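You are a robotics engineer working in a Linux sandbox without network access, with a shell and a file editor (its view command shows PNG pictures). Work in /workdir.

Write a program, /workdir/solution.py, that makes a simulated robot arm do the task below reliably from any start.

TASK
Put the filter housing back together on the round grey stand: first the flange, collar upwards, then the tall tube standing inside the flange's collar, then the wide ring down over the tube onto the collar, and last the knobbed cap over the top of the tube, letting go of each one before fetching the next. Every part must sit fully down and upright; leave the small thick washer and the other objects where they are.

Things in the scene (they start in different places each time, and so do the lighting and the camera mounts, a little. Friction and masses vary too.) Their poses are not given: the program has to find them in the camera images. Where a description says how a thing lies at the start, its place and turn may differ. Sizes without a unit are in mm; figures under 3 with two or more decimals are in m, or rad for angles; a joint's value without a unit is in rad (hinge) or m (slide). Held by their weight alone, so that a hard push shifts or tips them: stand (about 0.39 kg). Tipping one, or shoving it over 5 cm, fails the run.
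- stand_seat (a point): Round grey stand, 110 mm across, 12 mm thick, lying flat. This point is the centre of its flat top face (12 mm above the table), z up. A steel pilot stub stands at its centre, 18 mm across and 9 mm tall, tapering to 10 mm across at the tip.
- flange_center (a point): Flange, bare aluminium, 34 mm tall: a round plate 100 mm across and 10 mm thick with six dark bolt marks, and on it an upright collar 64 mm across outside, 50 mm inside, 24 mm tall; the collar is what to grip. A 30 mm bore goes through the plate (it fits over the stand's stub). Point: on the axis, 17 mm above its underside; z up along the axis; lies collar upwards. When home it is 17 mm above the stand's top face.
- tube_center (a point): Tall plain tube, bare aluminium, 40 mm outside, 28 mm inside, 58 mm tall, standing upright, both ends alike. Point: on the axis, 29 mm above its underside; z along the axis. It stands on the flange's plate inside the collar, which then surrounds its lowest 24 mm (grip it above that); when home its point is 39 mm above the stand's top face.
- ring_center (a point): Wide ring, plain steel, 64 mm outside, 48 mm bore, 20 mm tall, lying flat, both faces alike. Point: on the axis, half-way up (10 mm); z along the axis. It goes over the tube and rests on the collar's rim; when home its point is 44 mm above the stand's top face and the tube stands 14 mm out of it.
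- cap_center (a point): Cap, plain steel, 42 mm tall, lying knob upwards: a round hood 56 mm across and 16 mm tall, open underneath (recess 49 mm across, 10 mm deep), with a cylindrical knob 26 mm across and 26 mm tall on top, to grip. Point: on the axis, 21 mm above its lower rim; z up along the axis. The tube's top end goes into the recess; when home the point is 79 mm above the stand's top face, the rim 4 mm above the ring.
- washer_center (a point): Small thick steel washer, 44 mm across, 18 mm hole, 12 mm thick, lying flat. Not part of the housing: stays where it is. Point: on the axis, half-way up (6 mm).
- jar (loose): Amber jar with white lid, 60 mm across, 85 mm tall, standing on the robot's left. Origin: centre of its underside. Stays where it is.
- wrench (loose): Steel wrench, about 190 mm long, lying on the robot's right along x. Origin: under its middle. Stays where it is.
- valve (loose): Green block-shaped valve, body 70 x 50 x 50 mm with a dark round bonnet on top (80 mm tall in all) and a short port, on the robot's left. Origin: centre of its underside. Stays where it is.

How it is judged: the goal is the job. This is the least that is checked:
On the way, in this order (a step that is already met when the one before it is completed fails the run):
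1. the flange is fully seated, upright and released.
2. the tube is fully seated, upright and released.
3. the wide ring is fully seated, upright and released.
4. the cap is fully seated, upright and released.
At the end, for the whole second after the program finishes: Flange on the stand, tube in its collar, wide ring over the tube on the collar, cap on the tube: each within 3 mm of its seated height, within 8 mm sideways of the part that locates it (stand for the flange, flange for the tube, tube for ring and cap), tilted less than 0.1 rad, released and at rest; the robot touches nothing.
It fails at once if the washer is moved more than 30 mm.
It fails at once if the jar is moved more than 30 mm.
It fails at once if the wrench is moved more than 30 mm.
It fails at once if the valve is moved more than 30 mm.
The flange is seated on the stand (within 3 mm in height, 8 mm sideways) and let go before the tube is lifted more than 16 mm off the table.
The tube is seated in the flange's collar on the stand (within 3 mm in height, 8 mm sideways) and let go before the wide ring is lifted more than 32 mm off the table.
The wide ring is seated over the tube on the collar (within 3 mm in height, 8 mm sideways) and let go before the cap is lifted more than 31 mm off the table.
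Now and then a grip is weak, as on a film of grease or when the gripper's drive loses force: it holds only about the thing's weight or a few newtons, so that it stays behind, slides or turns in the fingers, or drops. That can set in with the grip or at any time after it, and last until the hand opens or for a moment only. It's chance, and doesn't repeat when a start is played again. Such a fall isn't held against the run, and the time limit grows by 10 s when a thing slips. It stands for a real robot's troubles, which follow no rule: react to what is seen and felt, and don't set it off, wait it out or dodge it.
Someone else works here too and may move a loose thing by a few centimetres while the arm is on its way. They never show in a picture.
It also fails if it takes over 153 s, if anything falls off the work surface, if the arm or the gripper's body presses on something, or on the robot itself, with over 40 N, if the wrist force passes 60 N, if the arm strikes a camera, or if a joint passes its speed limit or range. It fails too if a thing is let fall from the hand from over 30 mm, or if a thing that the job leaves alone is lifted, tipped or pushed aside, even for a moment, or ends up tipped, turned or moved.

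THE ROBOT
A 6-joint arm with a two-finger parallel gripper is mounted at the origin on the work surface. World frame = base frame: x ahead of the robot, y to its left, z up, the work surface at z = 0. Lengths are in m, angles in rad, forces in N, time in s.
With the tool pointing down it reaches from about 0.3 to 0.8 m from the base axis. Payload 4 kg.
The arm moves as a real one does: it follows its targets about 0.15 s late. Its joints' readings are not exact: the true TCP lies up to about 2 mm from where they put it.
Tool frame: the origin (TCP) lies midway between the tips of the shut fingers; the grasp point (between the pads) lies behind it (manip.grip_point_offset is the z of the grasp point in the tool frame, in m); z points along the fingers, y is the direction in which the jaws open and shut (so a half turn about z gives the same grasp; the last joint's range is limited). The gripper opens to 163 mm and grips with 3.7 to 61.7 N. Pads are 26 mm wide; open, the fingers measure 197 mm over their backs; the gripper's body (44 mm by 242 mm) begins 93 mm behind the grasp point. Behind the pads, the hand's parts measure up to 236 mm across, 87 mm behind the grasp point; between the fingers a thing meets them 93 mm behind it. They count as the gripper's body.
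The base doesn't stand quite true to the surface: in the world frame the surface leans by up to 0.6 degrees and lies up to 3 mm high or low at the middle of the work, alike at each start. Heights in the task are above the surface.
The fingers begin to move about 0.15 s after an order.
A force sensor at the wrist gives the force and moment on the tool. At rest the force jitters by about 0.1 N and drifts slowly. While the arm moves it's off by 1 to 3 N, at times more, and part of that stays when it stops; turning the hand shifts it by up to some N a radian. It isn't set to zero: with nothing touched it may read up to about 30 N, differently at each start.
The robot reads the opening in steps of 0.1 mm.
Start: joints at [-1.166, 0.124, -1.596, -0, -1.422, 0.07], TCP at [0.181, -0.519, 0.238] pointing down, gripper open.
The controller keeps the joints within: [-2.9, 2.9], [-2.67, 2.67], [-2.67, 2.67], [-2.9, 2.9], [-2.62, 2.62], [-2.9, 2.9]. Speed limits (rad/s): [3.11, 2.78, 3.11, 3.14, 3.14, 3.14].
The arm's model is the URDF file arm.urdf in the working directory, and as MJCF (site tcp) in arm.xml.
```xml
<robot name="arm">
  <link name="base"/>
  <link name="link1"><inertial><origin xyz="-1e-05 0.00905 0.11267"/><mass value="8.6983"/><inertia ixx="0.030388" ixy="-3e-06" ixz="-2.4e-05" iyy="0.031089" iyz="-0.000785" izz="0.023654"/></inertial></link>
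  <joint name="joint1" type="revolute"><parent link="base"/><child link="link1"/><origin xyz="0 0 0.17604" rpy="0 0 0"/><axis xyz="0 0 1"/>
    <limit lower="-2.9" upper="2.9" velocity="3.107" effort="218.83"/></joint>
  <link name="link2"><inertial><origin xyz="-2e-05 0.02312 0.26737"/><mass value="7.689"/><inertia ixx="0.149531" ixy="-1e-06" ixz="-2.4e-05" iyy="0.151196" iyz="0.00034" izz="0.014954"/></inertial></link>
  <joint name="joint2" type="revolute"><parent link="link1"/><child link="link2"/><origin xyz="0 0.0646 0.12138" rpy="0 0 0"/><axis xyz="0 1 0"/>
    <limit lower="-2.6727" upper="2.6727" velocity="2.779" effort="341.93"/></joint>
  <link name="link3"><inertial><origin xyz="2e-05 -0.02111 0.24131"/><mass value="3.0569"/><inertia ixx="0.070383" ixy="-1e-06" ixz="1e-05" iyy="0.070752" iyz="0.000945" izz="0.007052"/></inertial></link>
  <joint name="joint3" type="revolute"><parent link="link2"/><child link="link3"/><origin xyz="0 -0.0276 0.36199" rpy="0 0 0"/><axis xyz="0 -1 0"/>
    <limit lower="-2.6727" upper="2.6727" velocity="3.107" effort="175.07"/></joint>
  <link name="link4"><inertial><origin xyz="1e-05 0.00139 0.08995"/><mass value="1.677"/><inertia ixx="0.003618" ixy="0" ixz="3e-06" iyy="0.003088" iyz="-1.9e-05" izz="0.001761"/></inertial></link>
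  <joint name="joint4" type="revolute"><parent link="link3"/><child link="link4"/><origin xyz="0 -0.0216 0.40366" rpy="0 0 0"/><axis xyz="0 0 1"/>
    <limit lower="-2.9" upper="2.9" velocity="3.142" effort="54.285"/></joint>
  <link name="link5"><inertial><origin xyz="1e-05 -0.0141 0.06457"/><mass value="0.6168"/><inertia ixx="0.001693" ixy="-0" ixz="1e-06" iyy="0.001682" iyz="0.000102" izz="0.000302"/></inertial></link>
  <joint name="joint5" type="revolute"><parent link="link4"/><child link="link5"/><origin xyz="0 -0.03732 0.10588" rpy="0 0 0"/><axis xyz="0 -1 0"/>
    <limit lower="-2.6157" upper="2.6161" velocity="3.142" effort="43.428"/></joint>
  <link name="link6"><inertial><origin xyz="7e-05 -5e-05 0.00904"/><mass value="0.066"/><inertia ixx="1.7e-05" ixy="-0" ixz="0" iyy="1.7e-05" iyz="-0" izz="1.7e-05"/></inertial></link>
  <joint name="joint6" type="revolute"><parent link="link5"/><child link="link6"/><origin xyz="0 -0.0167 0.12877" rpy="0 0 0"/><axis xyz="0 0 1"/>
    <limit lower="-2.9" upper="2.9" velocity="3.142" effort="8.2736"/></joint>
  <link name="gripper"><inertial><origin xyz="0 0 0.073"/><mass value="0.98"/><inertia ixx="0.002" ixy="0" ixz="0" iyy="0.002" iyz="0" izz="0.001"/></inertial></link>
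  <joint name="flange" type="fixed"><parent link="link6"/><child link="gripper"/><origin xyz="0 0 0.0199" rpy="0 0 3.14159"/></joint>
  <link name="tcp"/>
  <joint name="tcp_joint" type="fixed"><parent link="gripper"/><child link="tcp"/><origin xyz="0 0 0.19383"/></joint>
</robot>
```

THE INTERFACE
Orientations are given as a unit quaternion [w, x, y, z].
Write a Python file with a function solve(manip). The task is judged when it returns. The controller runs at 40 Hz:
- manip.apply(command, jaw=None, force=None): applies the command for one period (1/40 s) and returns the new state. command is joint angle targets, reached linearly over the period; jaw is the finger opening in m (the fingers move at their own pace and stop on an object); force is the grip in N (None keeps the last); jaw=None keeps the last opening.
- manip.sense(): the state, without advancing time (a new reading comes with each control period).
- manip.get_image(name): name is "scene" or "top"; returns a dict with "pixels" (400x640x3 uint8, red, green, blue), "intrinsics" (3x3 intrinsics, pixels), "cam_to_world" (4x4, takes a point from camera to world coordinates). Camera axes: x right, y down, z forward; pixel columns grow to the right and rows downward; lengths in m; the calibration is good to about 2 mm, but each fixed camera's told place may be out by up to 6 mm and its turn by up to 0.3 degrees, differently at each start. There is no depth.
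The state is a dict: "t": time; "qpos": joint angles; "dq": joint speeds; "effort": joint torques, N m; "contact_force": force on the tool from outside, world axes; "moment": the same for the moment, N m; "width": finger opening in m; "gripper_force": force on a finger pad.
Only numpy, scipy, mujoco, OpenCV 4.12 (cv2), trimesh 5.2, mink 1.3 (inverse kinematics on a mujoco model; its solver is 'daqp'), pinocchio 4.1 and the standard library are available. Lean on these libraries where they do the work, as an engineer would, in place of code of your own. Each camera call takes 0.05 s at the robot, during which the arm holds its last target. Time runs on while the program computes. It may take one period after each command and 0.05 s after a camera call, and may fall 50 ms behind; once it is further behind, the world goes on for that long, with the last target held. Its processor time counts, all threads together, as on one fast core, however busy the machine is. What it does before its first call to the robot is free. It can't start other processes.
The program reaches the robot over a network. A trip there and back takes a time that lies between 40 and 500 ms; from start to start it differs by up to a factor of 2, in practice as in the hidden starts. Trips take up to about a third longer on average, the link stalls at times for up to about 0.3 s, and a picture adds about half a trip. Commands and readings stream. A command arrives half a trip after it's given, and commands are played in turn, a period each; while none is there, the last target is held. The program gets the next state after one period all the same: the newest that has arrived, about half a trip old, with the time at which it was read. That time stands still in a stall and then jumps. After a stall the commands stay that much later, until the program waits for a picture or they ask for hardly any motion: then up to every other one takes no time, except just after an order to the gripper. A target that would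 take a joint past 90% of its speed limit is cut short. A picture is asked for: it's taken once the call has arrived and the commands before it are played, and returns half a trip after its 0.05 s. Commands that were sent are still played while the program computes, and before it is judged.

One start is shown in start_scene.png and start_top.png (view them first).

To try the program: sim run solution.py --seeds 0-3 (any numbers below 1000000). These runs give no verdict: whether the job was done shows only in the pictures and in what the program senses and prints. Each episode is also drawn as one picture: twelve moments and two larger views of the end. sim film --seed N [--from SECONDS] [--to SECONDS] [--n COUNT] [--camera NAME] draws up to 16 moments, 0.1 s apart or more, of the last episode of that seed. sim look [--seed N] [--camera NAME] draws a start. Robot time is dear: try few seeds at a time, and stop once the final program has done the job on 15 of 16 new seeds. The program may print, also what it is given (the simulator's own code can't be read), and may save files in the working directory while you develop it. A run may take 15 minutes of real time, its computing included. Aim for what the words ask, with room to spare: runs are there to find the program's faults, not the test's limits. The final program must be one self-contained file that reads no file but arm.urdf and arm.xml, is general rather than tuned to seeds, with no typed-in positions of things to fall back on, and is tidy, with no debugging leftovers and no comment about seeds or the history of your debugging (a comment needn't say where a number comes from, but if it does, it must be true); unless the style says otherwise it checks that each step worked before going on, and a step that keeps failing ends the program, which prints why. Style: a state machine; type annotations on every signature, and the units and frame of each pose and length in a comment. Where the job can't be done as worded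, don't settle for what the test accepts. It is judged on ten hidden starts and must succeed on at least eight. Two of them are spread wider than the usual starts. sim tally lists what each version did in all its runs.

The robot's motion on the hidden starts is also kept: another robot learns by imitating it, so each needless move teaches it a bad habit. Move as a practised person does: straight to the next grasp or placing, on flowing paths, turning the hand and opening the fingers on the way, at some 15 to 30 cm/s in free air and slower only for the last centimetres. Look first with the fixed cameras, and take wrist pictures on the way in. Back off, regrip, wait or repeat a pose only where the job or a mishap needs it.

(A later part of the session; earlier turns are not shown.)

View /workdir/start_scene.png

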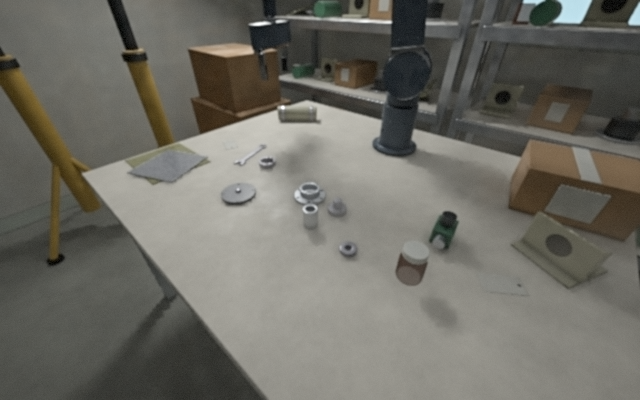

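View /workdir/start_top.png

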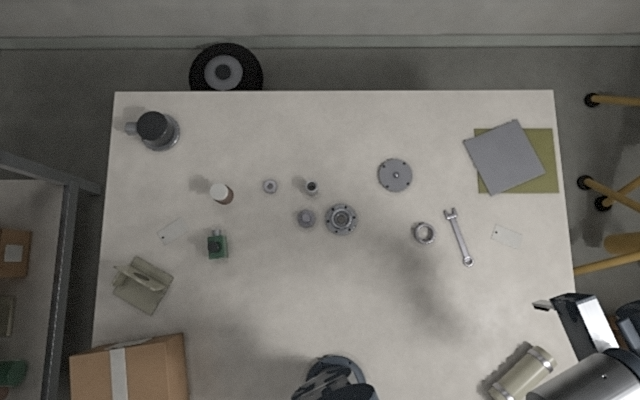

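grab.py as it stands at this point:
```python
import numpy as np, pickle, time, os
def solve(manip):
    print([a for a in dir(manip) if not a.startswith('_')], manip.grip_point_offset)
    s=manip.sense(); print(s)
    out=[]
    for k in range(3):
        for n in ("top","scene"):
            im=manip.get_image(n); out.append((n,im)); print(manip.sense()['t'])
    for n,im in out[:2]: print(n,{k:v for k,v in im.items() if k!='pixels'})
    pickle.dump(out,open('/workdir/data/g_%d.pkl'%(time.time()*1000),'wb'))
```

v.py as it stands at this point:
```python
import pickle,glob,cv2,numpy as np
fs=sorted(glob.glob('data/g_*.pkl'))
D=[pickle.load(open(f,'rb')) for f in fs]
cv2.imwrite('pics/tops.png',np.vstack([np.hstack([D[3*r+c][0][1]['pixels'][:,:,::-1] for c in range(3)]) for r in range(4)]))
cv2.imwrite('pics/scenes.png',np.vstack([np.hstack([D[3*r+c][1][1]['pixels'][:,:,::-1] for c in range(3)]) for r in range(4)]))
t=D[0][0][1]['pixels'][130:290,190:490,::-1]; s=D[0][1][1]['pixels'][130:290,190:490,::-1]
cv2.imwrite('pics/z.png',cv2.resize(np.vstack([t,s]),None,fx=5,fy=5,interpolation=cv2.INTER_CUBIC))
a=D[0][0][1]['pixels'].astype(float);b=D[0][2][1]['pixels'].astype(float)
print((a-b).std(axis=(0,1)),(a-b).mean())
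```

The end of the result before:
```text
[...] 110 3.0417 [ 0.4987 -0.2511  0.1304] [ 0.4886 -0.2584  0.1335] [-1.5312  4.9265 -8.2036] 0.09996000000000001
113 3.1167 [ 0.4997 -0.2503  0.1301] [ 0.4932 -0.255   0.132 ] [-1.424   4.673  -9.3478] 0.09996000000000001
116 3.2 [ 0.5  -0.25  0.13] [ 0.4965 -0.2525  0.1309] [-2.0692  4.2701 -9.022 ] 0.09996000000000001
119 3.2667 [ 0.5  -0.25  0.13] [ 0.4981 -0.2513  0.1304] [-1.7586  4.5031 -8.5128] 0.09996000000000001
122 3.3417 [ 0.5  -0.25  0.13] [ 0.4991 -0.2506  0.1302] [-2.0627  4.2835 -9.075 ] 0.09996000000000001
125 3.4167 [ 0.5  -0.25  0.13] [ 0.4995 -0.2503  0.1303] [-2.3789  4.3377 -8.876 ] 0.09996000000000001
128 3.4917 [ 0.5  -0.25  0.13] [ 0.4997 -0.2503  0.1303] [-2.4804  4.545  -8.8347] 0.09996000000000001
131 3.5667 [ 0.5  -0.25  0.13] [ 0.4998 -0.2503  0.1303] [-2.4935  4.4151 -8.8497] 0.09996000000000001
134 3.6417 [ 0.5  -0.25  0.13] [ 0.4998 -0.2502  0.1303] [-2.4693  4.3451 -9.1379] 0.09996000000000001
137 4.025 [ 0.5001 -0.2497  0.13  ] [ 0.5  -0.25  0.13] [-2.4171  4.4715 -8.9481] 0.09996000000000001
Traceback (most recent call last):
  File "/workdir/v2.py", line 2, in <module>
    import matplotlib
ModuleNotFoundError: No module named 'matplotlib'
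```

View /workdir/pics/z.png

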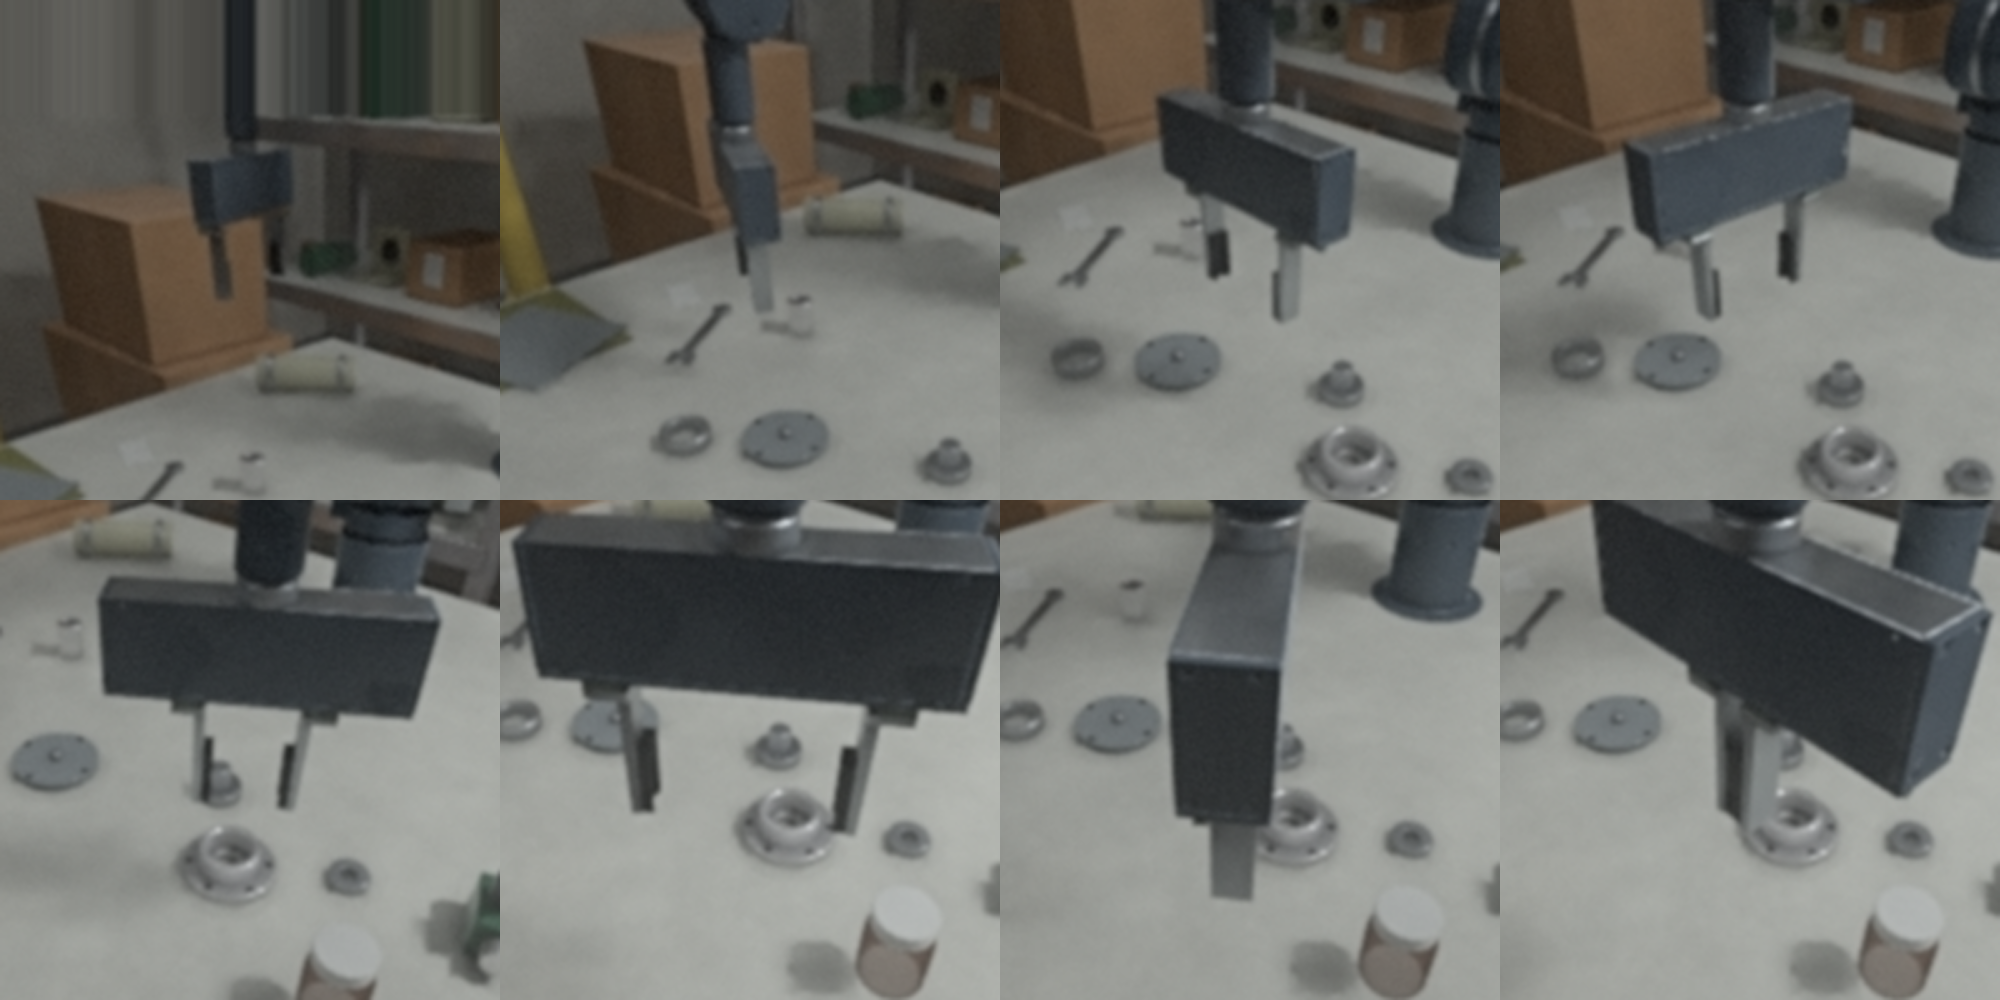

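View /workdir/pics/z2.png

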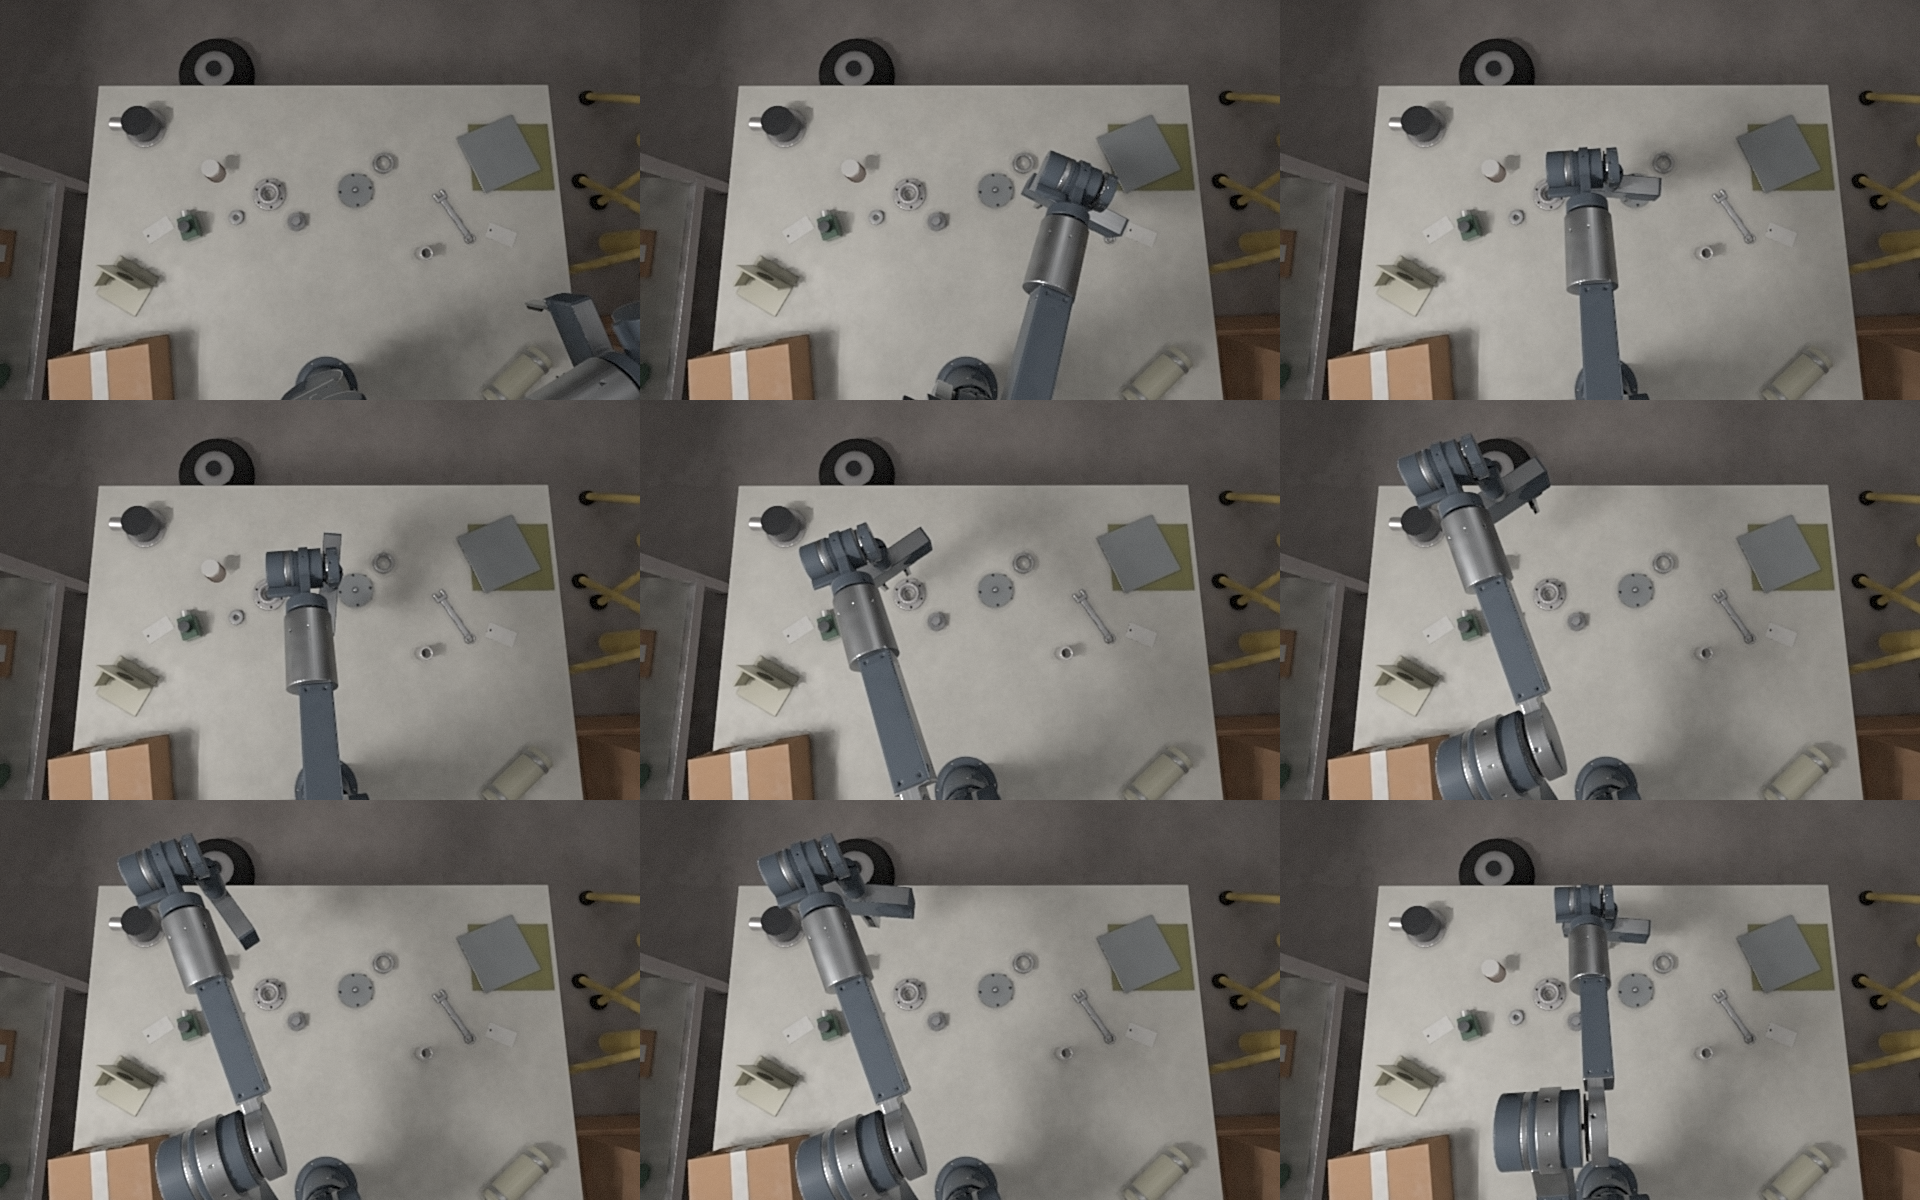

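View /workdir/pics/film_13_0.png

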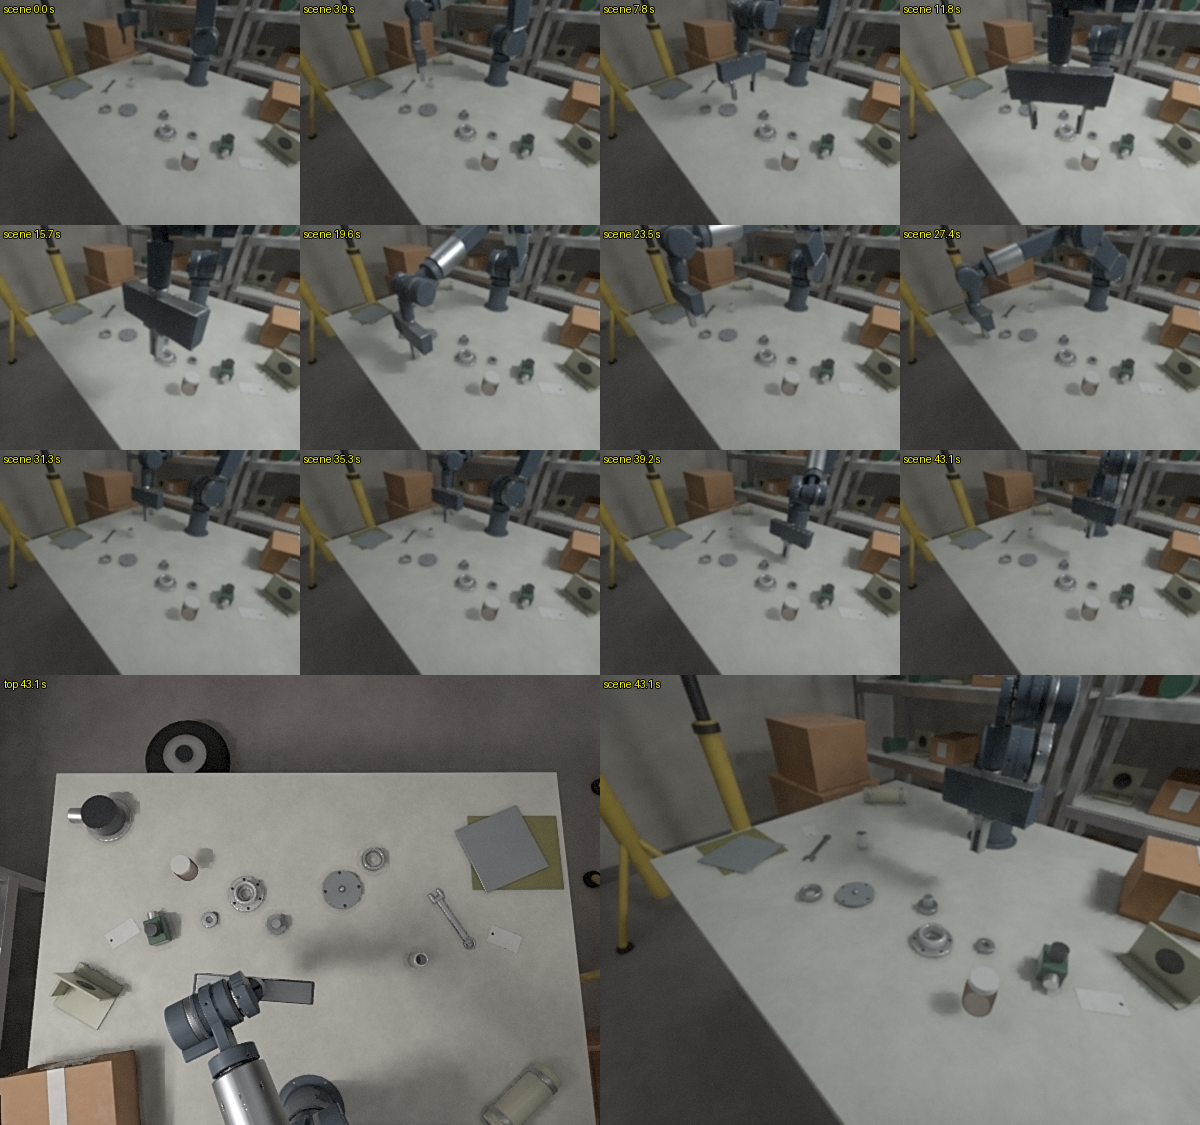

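```bash
cd /workdir; cat > grab.py <<'E'
import numpy as np, pickle, time, os
def solve(manip):
    out=[(n,manip.get_image(n)) for n in ("top","scene")]
    pickle.dump(out,open('/workdir/data/g_%d.pkl'%(time.time()*1000),'wb'))
E
sim run grab.py --seeds 12-39 | grep -c "ran"
cat > p1.py <<'E'
import numpy as np, cv2, pickle, glob, time, itertools
cv2.setNumThreads(1)
np.set_printoptions(precision=3,suppress=True,linewidth=170)
SH={k:np.array(v)/1000 for k,v in dict(
 stand=[(55,0,0,12),(7,0,12,21)],flange=[(50,15,0,10),(32,25,10,34)],tube=[(20,14,0,58)],ring=[(32,24,0,20)],
 cap=[(28,0,0,16),(13,0,16,42)],washer=[(22,9,0,12)],jar=[(30,0,0,85)]).items()}
def tz(x,y): return 0.003-0.0035*(x-.53)-0.008*y
class View:
    def __init__(s,im):
        s.K=im['intrinsics']; s.T=im['cam_to_world']; s.rgb=im['pixels']
        g=np.log(s.rgb.astype(np.float32).mean(2)+20); s.g=g
        g=cv2.GaussianBlur(g,(0,0),0.5)
        gx=cv2.Scharr(g,-1,1,0)/32; gy=cv2.Scharr(g,-1,0,1)/32
        m=np.hypot(gx,gy)+1e-6; w=1/(m*(m+0.03))
        s.f=np.dstack([(gx*gx-gy*gy)*w,2*gx*gy*w])
    def proj(s,P):
        c=(P-s.T[:3,3])@s.T[:3,:3]; u=c@s.K.T; return u[...,:2]/u[...,2:]
    def back(s,uv,z=0):
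        d=s.T[:3,:3]@np.linalg.solve(s.K,[*uv,1]); o=s.T[:3,3]; p=o-d*(o[2]-z)/d[2]
        return o-d*(o[2]-z-tz(*p[:2]))/d[2]-[0,0,z]
def contour(sol,eye):
    P=[];Tn=[]
    for ro,ri,z0,z1 in sol:
        for r in (ro,ri):
            if r==0: continue
            a=np.linspace(0,2*np.pi,int(2*np.pi*r/.003),endpoint=False); c,s=np.cos(a),np.sin(a)
            for z in (z0,z1):
                P.append(np.c_[r*c,r*s,0*a+z]); Tn.append(np.c_[-s,c,0*a])
        side=np.array([-eye[1],eye[0],0])/np.hypot(*eye[:2]); n=int((z1-z0)*np.hypot(*eye[:2])/np.linalg.norm(eye)/.003)
        for sg in(-1,1):
            for z in np.linspace(z0,z1,n+2)[1:-1]: P.append([sg*ro*side+[0,0,z]]); Tn.append([[0,0,1]])
    P=np.vstack(P);Tn=np.vstack(Tn); d=eye-P; d/=np.linalg.norm(d,axis=1)[:,None]
    Q=P[:,None]+d[:,None]*np.arange(.002,.09,.003)[:,None]; r=np.hypot(Q[...,0],Q[...,1]); hid=np.zeros(len(P),bool)
    for ro,ri,z0,z1 in sol: hid|=((r<ro-1e-5)&(r>ri)&(Q[...,2]>z0)&(Q[...,2]<z1)).any(1)
    return P[~hid],Tn[~hid]
def template(v,sol,p):
    P,Tn=contour(sol,v.T[:3,3]-p); u=v.proj(P+p); t=v.proj(P+p+1e-3*Tn)-u; L=np.linalg.norm(t,axis=1); a=2*np.arctan2(t[:,1],t[:,0])
    w=L/L.sum()
    return u,-np.c_[np.cos(a),np.sin(a)]*w[:,None]
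def scores(v,tm,shifts):
    u,w=tm; m=(u[None]+shifts[:,None]).astype(np.float32)
    return cv2.remap(v.f,m,None,cv2.INTER_CUBIC if len(shifts)<200 else cv2.INTER_LINEAR).reshape(len(shifts),-1)@w.ravel().astype(np.float32)
def grid(n,st): 
    a=np.arange(-n,n+1)*st; return np.stack(np.meshgrid(a,a),-1).reshape(-1,2)
def fit(v,sol,p,n):
    tm=template(v,sol,p); s=np.zeros(2)
    for G in (grid(n,1.),grid(3,.3),grid(2,.08)):
        sc=scores(v,tm,G+s); s=s+G[sc.argmax()]
    return v.proj(p)+s,sc.max()
def candidates(v,sol,k=6):
    out=[]
    xs=np.arange(.30,.80,.003); ys=np.arange(-.45,.45,.003); S=0
    for ro,ri,z0,z1 in sol:
        X,Y=np.meshgrid(xs,ys,indexing='ij'); f=cv2.remap(v.f,v.proj(np.dstack([X,Y,tz(X,Y)+z1])).astype(np.float32),None,cv2.INTER_LINEAR)
        for r in (ro,ri):
            if r<.008: continue
            n=int(r/.003)+2; a=np.arange(-n,n+1)*.003; O=np.stack([*np.meshgrid(a,a,indexing='ij'),np.zeros((2*n+1,)*2)],-1)
            w=np.maximum(0,1-abs(np.linalg.norm(O,axis=2)-r)/.003); c=np.array([.55,0,0]); d=v.proj(c+O)-v.proj(c); an=2*np.arctan2(d[...,1],d[...,0])
            S=S+cv2.filter2D(f[...,0],-1,w*np.cos(an))+cv2.filter2D(f[...,1],-1,w*np.sin(an))
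    pk=np.argwhere(S==cv2.dilate(S,np.ones((9,9)))); pk=pk[np.argsort(-S[pk[:,0],pk[:,1]])[:k]]
    return [np.array([xs[i],ys[j],tz(xs[i],ys[j])]) for i,j in pk]
def detect(top,sc):
    C={}
    for n,sol in SH.items():
        C[n]=[]
        for r,p in enumerate(candidates(top,sol)):
            u,a=fit(top,sol,p,2); p=top.back(u); u2,b=fit(sc,sol,p,5); C[n].append((a+b,a,b,p,u,u2,r))
    res={}
    for s,n,c in sorted([(c[0],n,c) for n in C for c in C[n]],key=lambda t:-t[0]-4*SH[t[1]][0,0]):
        if n in res or any(np.linalg.norm(c[3]-o[3])<.8*(SH[n][0,0]+SH[m][0,0]) for m,o in res.items()): continue
        res[n]=c
    return res,C
if __name__=='__main__':
    R=[];ims=[]
    for i,f in enumerate(sorted(glob.glob('data/g_*.pkl'))):
        D=pickle.load(open(f,'rb')); t=time.time(); top,sc=View(D[0][1]),View(D[1][1]); res,C=detect(top,sc); R.append(res)
        line=''
        for n in SH:
            if n not in res: line+=n+' MISSING '; continue
            c=res[n]; oth=max([o[0] for o in C[n] if np.linalg.norm(o[3]-c[3])>.01],default=0)
            line+='%s %.2f %.2f(%d|%.2f) '%(n[:2],c[1],c[2],c[6],oth)
        print(i,line,'%.2f'%(time.time()-t))
        im=top.rgb[120:310,170:500].copy()
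        for n,c in res.items(): cv2.putText(im,n[:2],(int(c[4][0]-170+8),int(c[4][1]-120-8)),0,.4,(255,0,0))
        ims.append(im)
    cv2.imwrite('pics/z.png',np.vstack([np.hstack(ims[5*r:5*r+5]) for r in range(8)])[:,:,::-1])
    pickle.dump(R,open('data/R.pkl','wb'))
E
OPENBLAS_NUM_THREADS=1 python p1.py
```

View /workdir/pics/z.png

```text
28
0 st 0.60 0.56(1|1.03) fl 0.42 0.33(1|0.85) tu 0.56 0.50(0|0.67) ri 0.67 0.38(0|1.04) ca 0.49 0.55(4|0.88) wa 0.60 0.59(0|0.93) ja 0.49 0.42(5|0.86)  0.23
1 st 0.71 0.68(0|1.10) fl 0.30 0.16(3|1.16) tu 0.59 0.63(0|0.68) ri 0.68 0.58(0|1.14) ca 0.66 0.50(0|0.95) wa 0.59 0.59(0|1.11) ja 0.54 0.38(1|0.91)  0.22
2 st 0.61 0.59(1|1.09) fl 0.43 0.48(1|0.80) tu 0.57 0.53(1|0.88) ri 0.65 0.56(0|1.05) ca 0.71 0.56(0|0.94) wa 0.61 0.65(0|1.08) ja 0.50 0.42(5|0.93)  0.23
3 st 0.68 0.61(0|1.15) fl 0.38 0.34(2|1.12) tu 0.59 0.50(0|0.76) ri 0.66 0.71(0|1.17) ca 0.67 0.68(0|1.14) wa 0.62 0.54(0|1.10) ja 0.54 0.61(5|0.84)  0.21
4 st 0.73 0.66(0|0.98) fl 0.44 0.46(0|0.68) tu 0.54 0.63(0|0.65) ri 0.58 0.52(1|1.05) ca 0.61 0.44(0|0.92) wa 0.57 0.61(0|0.97) ja 0.45 0.31(4|0.86)  0.22
5 st 0.63 0.60(1|1.14) fl 0.26 0.23(2|0.96) tu 0.61 0.71(0|0.84) ri 0.66 0.43(0|1.04) ca 0.58 0.43(0|0.86) wa 0.55 0.59(0|1.06) ja 0.49 0.24(1|0.91)  0.22
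6 st 0.77 0.64(0|0.99) fl 0.32 0.15(3|0.98) tu 0.56 0.65(0|0.75) ri 0.70 0.43(0|1.11) ca 0.48 0.38(5|0.94) wa 0.54 0.62(2|1.16) ja 0.57 0.50(3|0.78)  0.22
7 st 0.66 0.61(0|1.02) fl 0.44 0.39(0|1.03) tu 0.49 0.65(0|0.77) ri 0.71 0.47(1|1.17) ca 0.38 0.30(5|0.91) wa 0.58 0.57(0|0.95) ja 0.46 0.33(1|0.87)  0.22
8 st 0.70 0.60(0|1.04) fl 0.30 0.09(2|0.95) tu 0.55 0.68(0|0.62) ri 0.56 0.61(1|1.07) ca 0.53 0.41(4|0.95) wa 0.57 0.52(1|1.16) ja 0.35 0.15(3|0.81)  0.22
9 st 0.66 0.58(1|1.07) fl 0.48 0.28(1|1.02) tu 0.59 0.48(0|0.72) ri 0.75 0.41(0|1.05) ca 0.65 0.54(0|0.92) wa 0.64 0.64(0|0.93) ja 0.34 0.52(3|1.09)  0.22
10 st 0.66 0.64(0|1.05) fl 0.51 0.50(0|0.79) tu 0.59 0.33(0|0.77) ri 0.60 0.57(1|1.00) ca 0.59 0.54(1|0.92) wa 0.48 0.53(4|1.01) ja 0.55 0.48(5|0.86)  0.22
11 st 0.71 0.67(1|0.99) fl 0.44 0.56(0|0.88) tu 0.61 0.69(0|0.94) ri 0.56 0.68(1|1.13) ca 0.58 0.49(2|0.92) wa 0.55 0.76(0|1.23) ja 0.36 0.19(4|0.82)  0.21
12 st 0.67 0.66(0|1.12) fl 0.51 0.64(0|0.75) tu 0.50 0.68(1|0.78) ri 0.58 0.60(0|1.09) ca 0.43 0.48(5|0.96) wa 0.75 0.63(0|1.02) ja 0.43 0.35(3|0.78)  0.22
13 st 0.58 0.64(1|0.86) fl 0.61 0.34(0|0.75) tu 0.58 0.61(0|0.70) ri 0.51 0.47(1|0.90) ca 0.45 0.55(4|0.96) wa 0.53 0.58(3|1.08) ja 0.31 0.36(4|0.78)  0.21
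14 st 0.55 0.62(1|1.05) fl 0.31 0.29(2|0.93) tu 0.59 0.38(0|0.77) ri 0.70 0.54(1|1.23) ca 0.55 0.37(0|0.89) wa 0.65 0.63(1|1.19) ja 0.60 0.44(2|1.10)  0.22
15 st 0.66 0.57(1|1.05) fl 0.23 0.14(5|0.96) tu 0.59 0.59(0|0.69) ri 0.66 0.48(0|1.11) ca 0.52 0.42(1|0.91) wa 0.60 0.59(0|0.96) ja 0.57 0.29(2|0.86)  0.23
16 st 0.67 0.66(1|1.09) fl 0.31 0.15(2|0.98) tu 0.58 0.65(1|0.75) ri 0.64 0.60(0|1.25) ca 0.51 0.43(4|1.02) wa 0.68 0.59(0|1.18) ja 0.60 0.56(3|0.83)  0.23
17 st 0.66 0.66(0|1.07) fl 0.46 0.50(0|0.82) tu 0.56 0.59(0|0.87) ri 0.57 0.50(3|1.04) ca 0.70 0.59(0|0.90) wa 0.57 0.54(1|1.09) ja 0.31 0.42(4|0.79)  0.23
18 st 0.75 0.65(0|1.03) fl 0.41 0.36(1|0.97) tu 0.57 0.45(0|0.69) ri 0.66 0.48(0|1.09) ca 0.60 0.40(3|1.00) wa 0.51 0.59(4|1.13) ja 0.34 0.19(3|0.79)  0.22
19 st 0.75 0.71(0|1.11) fl 0.31 0.18(2|1.11) tu 0.47 0.49(0|0.81) ri 0.71 0.65(0|1.07) ca 0.56 0.42(1|1.06) wa 0.45 0.68(3|1.07) ja 0.58 0.54(2|0.89)  0.21
20 st 0.64 0.59(0|1.01) fl 0.48 0.45(0|0.79) tu 0.61 0.64(0|0.74) ri 0.60 0.53(1|0.97) ca 0.47 0.53(1|0.90) wa 0.62 0.54(1|0.94) ja 0.42 0.30(5|0.77)  0.23
21 st 0.59 0.58(1|1.13) fl 0.52 0.59(0|0.75) tu 0.50 0.59(2|0.80) ri 0.63 0.53(0|1.01) ca 0.41 0.57(3|0.87) wa 0.56 0.53(0|1.05) ja 0.31 0.39(3|0.78)  0.23
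22 st 0.64 0.65(0|1.01) fl 0.49 0.41(0|0.83) tu 0.62 0.47(1|0.79) ri 0.67 0.51(0|0.94) ca 0.39 0.18(5|0.94) wa 0.77 0.58(0|1.00) ja 0.59 0.47(3|0.81)  0.23
23 st 0.68 0.64(0|0.99) fl 0.54 0.47(0|0.74) tu 0.53 0.62(0|0.78) ri 0.59 0.48(0|1.04) ca 0.49 0.54(2|1.02) wa 0.59 0.59(0|0.98) ja 0.52 0.45(2|0.85)  0.22
24 st 0.57 0.60(1|1.04) fl 0.23 0.29(2|0.87) tu 0.57 0.60(0|0.73) ri 0.69 0.59(0|1.08) ca 0.53 0.42(1|0.90) wa 0.55 0.63(1|1.13) ja 0.60 0.21(1|0.99)  0.22
25 st 0.62 0.62(0|1.13) fl 0.44 0.36(1|0.97) tu 0.58 0.66(0|0.80) ri 0.63 0.44(0|1.03) ca 0.40 0.52(4|0.91) wa 0.63 0.54(0|1.00) ja 0.35 0.30(5|0.82)  0.22
26 st 0.76 0.67(0|1.11) fl 0.40 0.48(2|1.17) tu 0.58 0.52(0|0.68) ri 0.64 0.71(0|1.13) ca 0.71 0.44(0|1.08) wa 0.51 0.61(3|1.17) ja 0.60 0.50(4|0.88)  0.21
27 st 0.60 0.59(1|0.97) fl 0.26 0.20(4|0.98) tu 0.63 0.48(0|0.66) ri 0.63 0.44(0|1.00) ca 0.59 0.39(2|0.94) wa 0.68 0.49(0|1.04) ja 0.51 0.47(4|0.70)  0.22
28 st 0.64 0.65(0|1.01) fl 0.37 0.41(1|1.01) tu 0.58 0.69(0|0.77) ri 0.53 0.59(0|1.07) ca 0.50 0.46(3|0.91) wa 0.52 0.56(0|1.12) ja 0.52 0.46(5|0.82)  0.21
29 st 0.63 0.60(1|1.01) fl 0.39 0.36(1|0.96) tu 0.61 0.53(0|0.69) ri 0.64 0.59(0|1.11) ca 0.53 0.33(1|0.91) wa 0.49 0.69(1|1.09) ja 0.54 0.46(2|0.86)  0.22
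30 st 0.70 0.64(0|1.02) fl 0.44 0.47(0|0.76) tu 0.61 0.65(0|0.73) ri 0.57 0.47(0|0.99) ca 0.51 0.49(4|0.96) wa 0.62 0.49(0|1.03) ja 0.39 0.23(4|0.87)  0.21
31 st 0.67 0.48(0|1.03) fl 0.48 0.44(0|0.76) tu 0.53 0.46(1|0.76) ri 0.59 0.58(1|1.00) ca 0.66 0.53(0|0.96) wa 0.69 0.66(0|1.06) ja 0.33 0.51(4|0.84)  0.22
32 st 0.60 0.64(1|1.04) fl 0.46 0.46(0|0.82) tu 0.53 0.54(0|0.71) ri 0.51 0.67(2|1.07) ca 0.60 0.50(0|0.95) wa 0.68 0.61(0|0.98) ja 0.57 0.46(4|0.87)  0.21
33 st 0.61 0.48(0|1.08) fl 0.30 0.12(3|1.06) tu 0.66 0.39(0|0.74) ri 0.62 0.67(1|1.10) ca 0.65 0.42(1|0.97) wa 0.57 0.59(1|1.03) ja 0.57 0.39(3|0.83)  0.21
34 st 0.59 0.61(0|1.05) fl 0.45 0.52(0|0.85) tu 0.52 0.57(0|0.80) ri 0.59 0.57(1|1.15) ca 0.51 0.52(3|0.97) wa 0.60 0.63(0|0.97) ja 0.38 0.39(2|0.97)  0.22
35 st 0.62 0.57(1|1.02) fl 0.48 0.43(0|0.77) tu 0.56 0.49(0|0.68) ri 0.61 0.54(1|1.06) ca 0.44 0.15(4|0.88) wa 0.51 0.51(0|1.02) ja 0.48 0.19(1|0.89)  0.22
36 st 0.66 0.61(0|1.06) fl 0.25 0.15(5|0.96) tu 0.48 0.66(0|0.66) ri 0.63 0.50(0|1.07) ca 0.39 0.65(5|0.86) wa 0.60 0.56(0|0.96) ja 0.62 0.27(1|0.81)  0.22
37 st 0.62 0.58(0|1.03) fl 0.47 0.44(0|0.75) tu 0.59 0.42(0|0.69) ri 0.55 0.49(2|1.04) ca 0.64 0.38(0|0.93) wa 0.65 0.48(1|1.08) ja 0.59 0.43(3|0.84)  0.21
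Traceback (most recent call last):
  File "/workdir/p1.py", line 86, in <module>
    cv2.imwrite('pics/z.png',np.vstack([np.hstack(ims[5*r:5*r+5]) for r in range(8)])[:,:,::-1])
                             ~~~~~~~~~^^^^^^^^^^^^^^^^^^^^^^^^^^^^^^^^^^^^^^^^^^^^^^^
ValueError: all the input array dimensions except for the concatenation axis must match exactly, but along dimension 1, the array at index 0 has size 1650 and the array at index 7 has size 990
```

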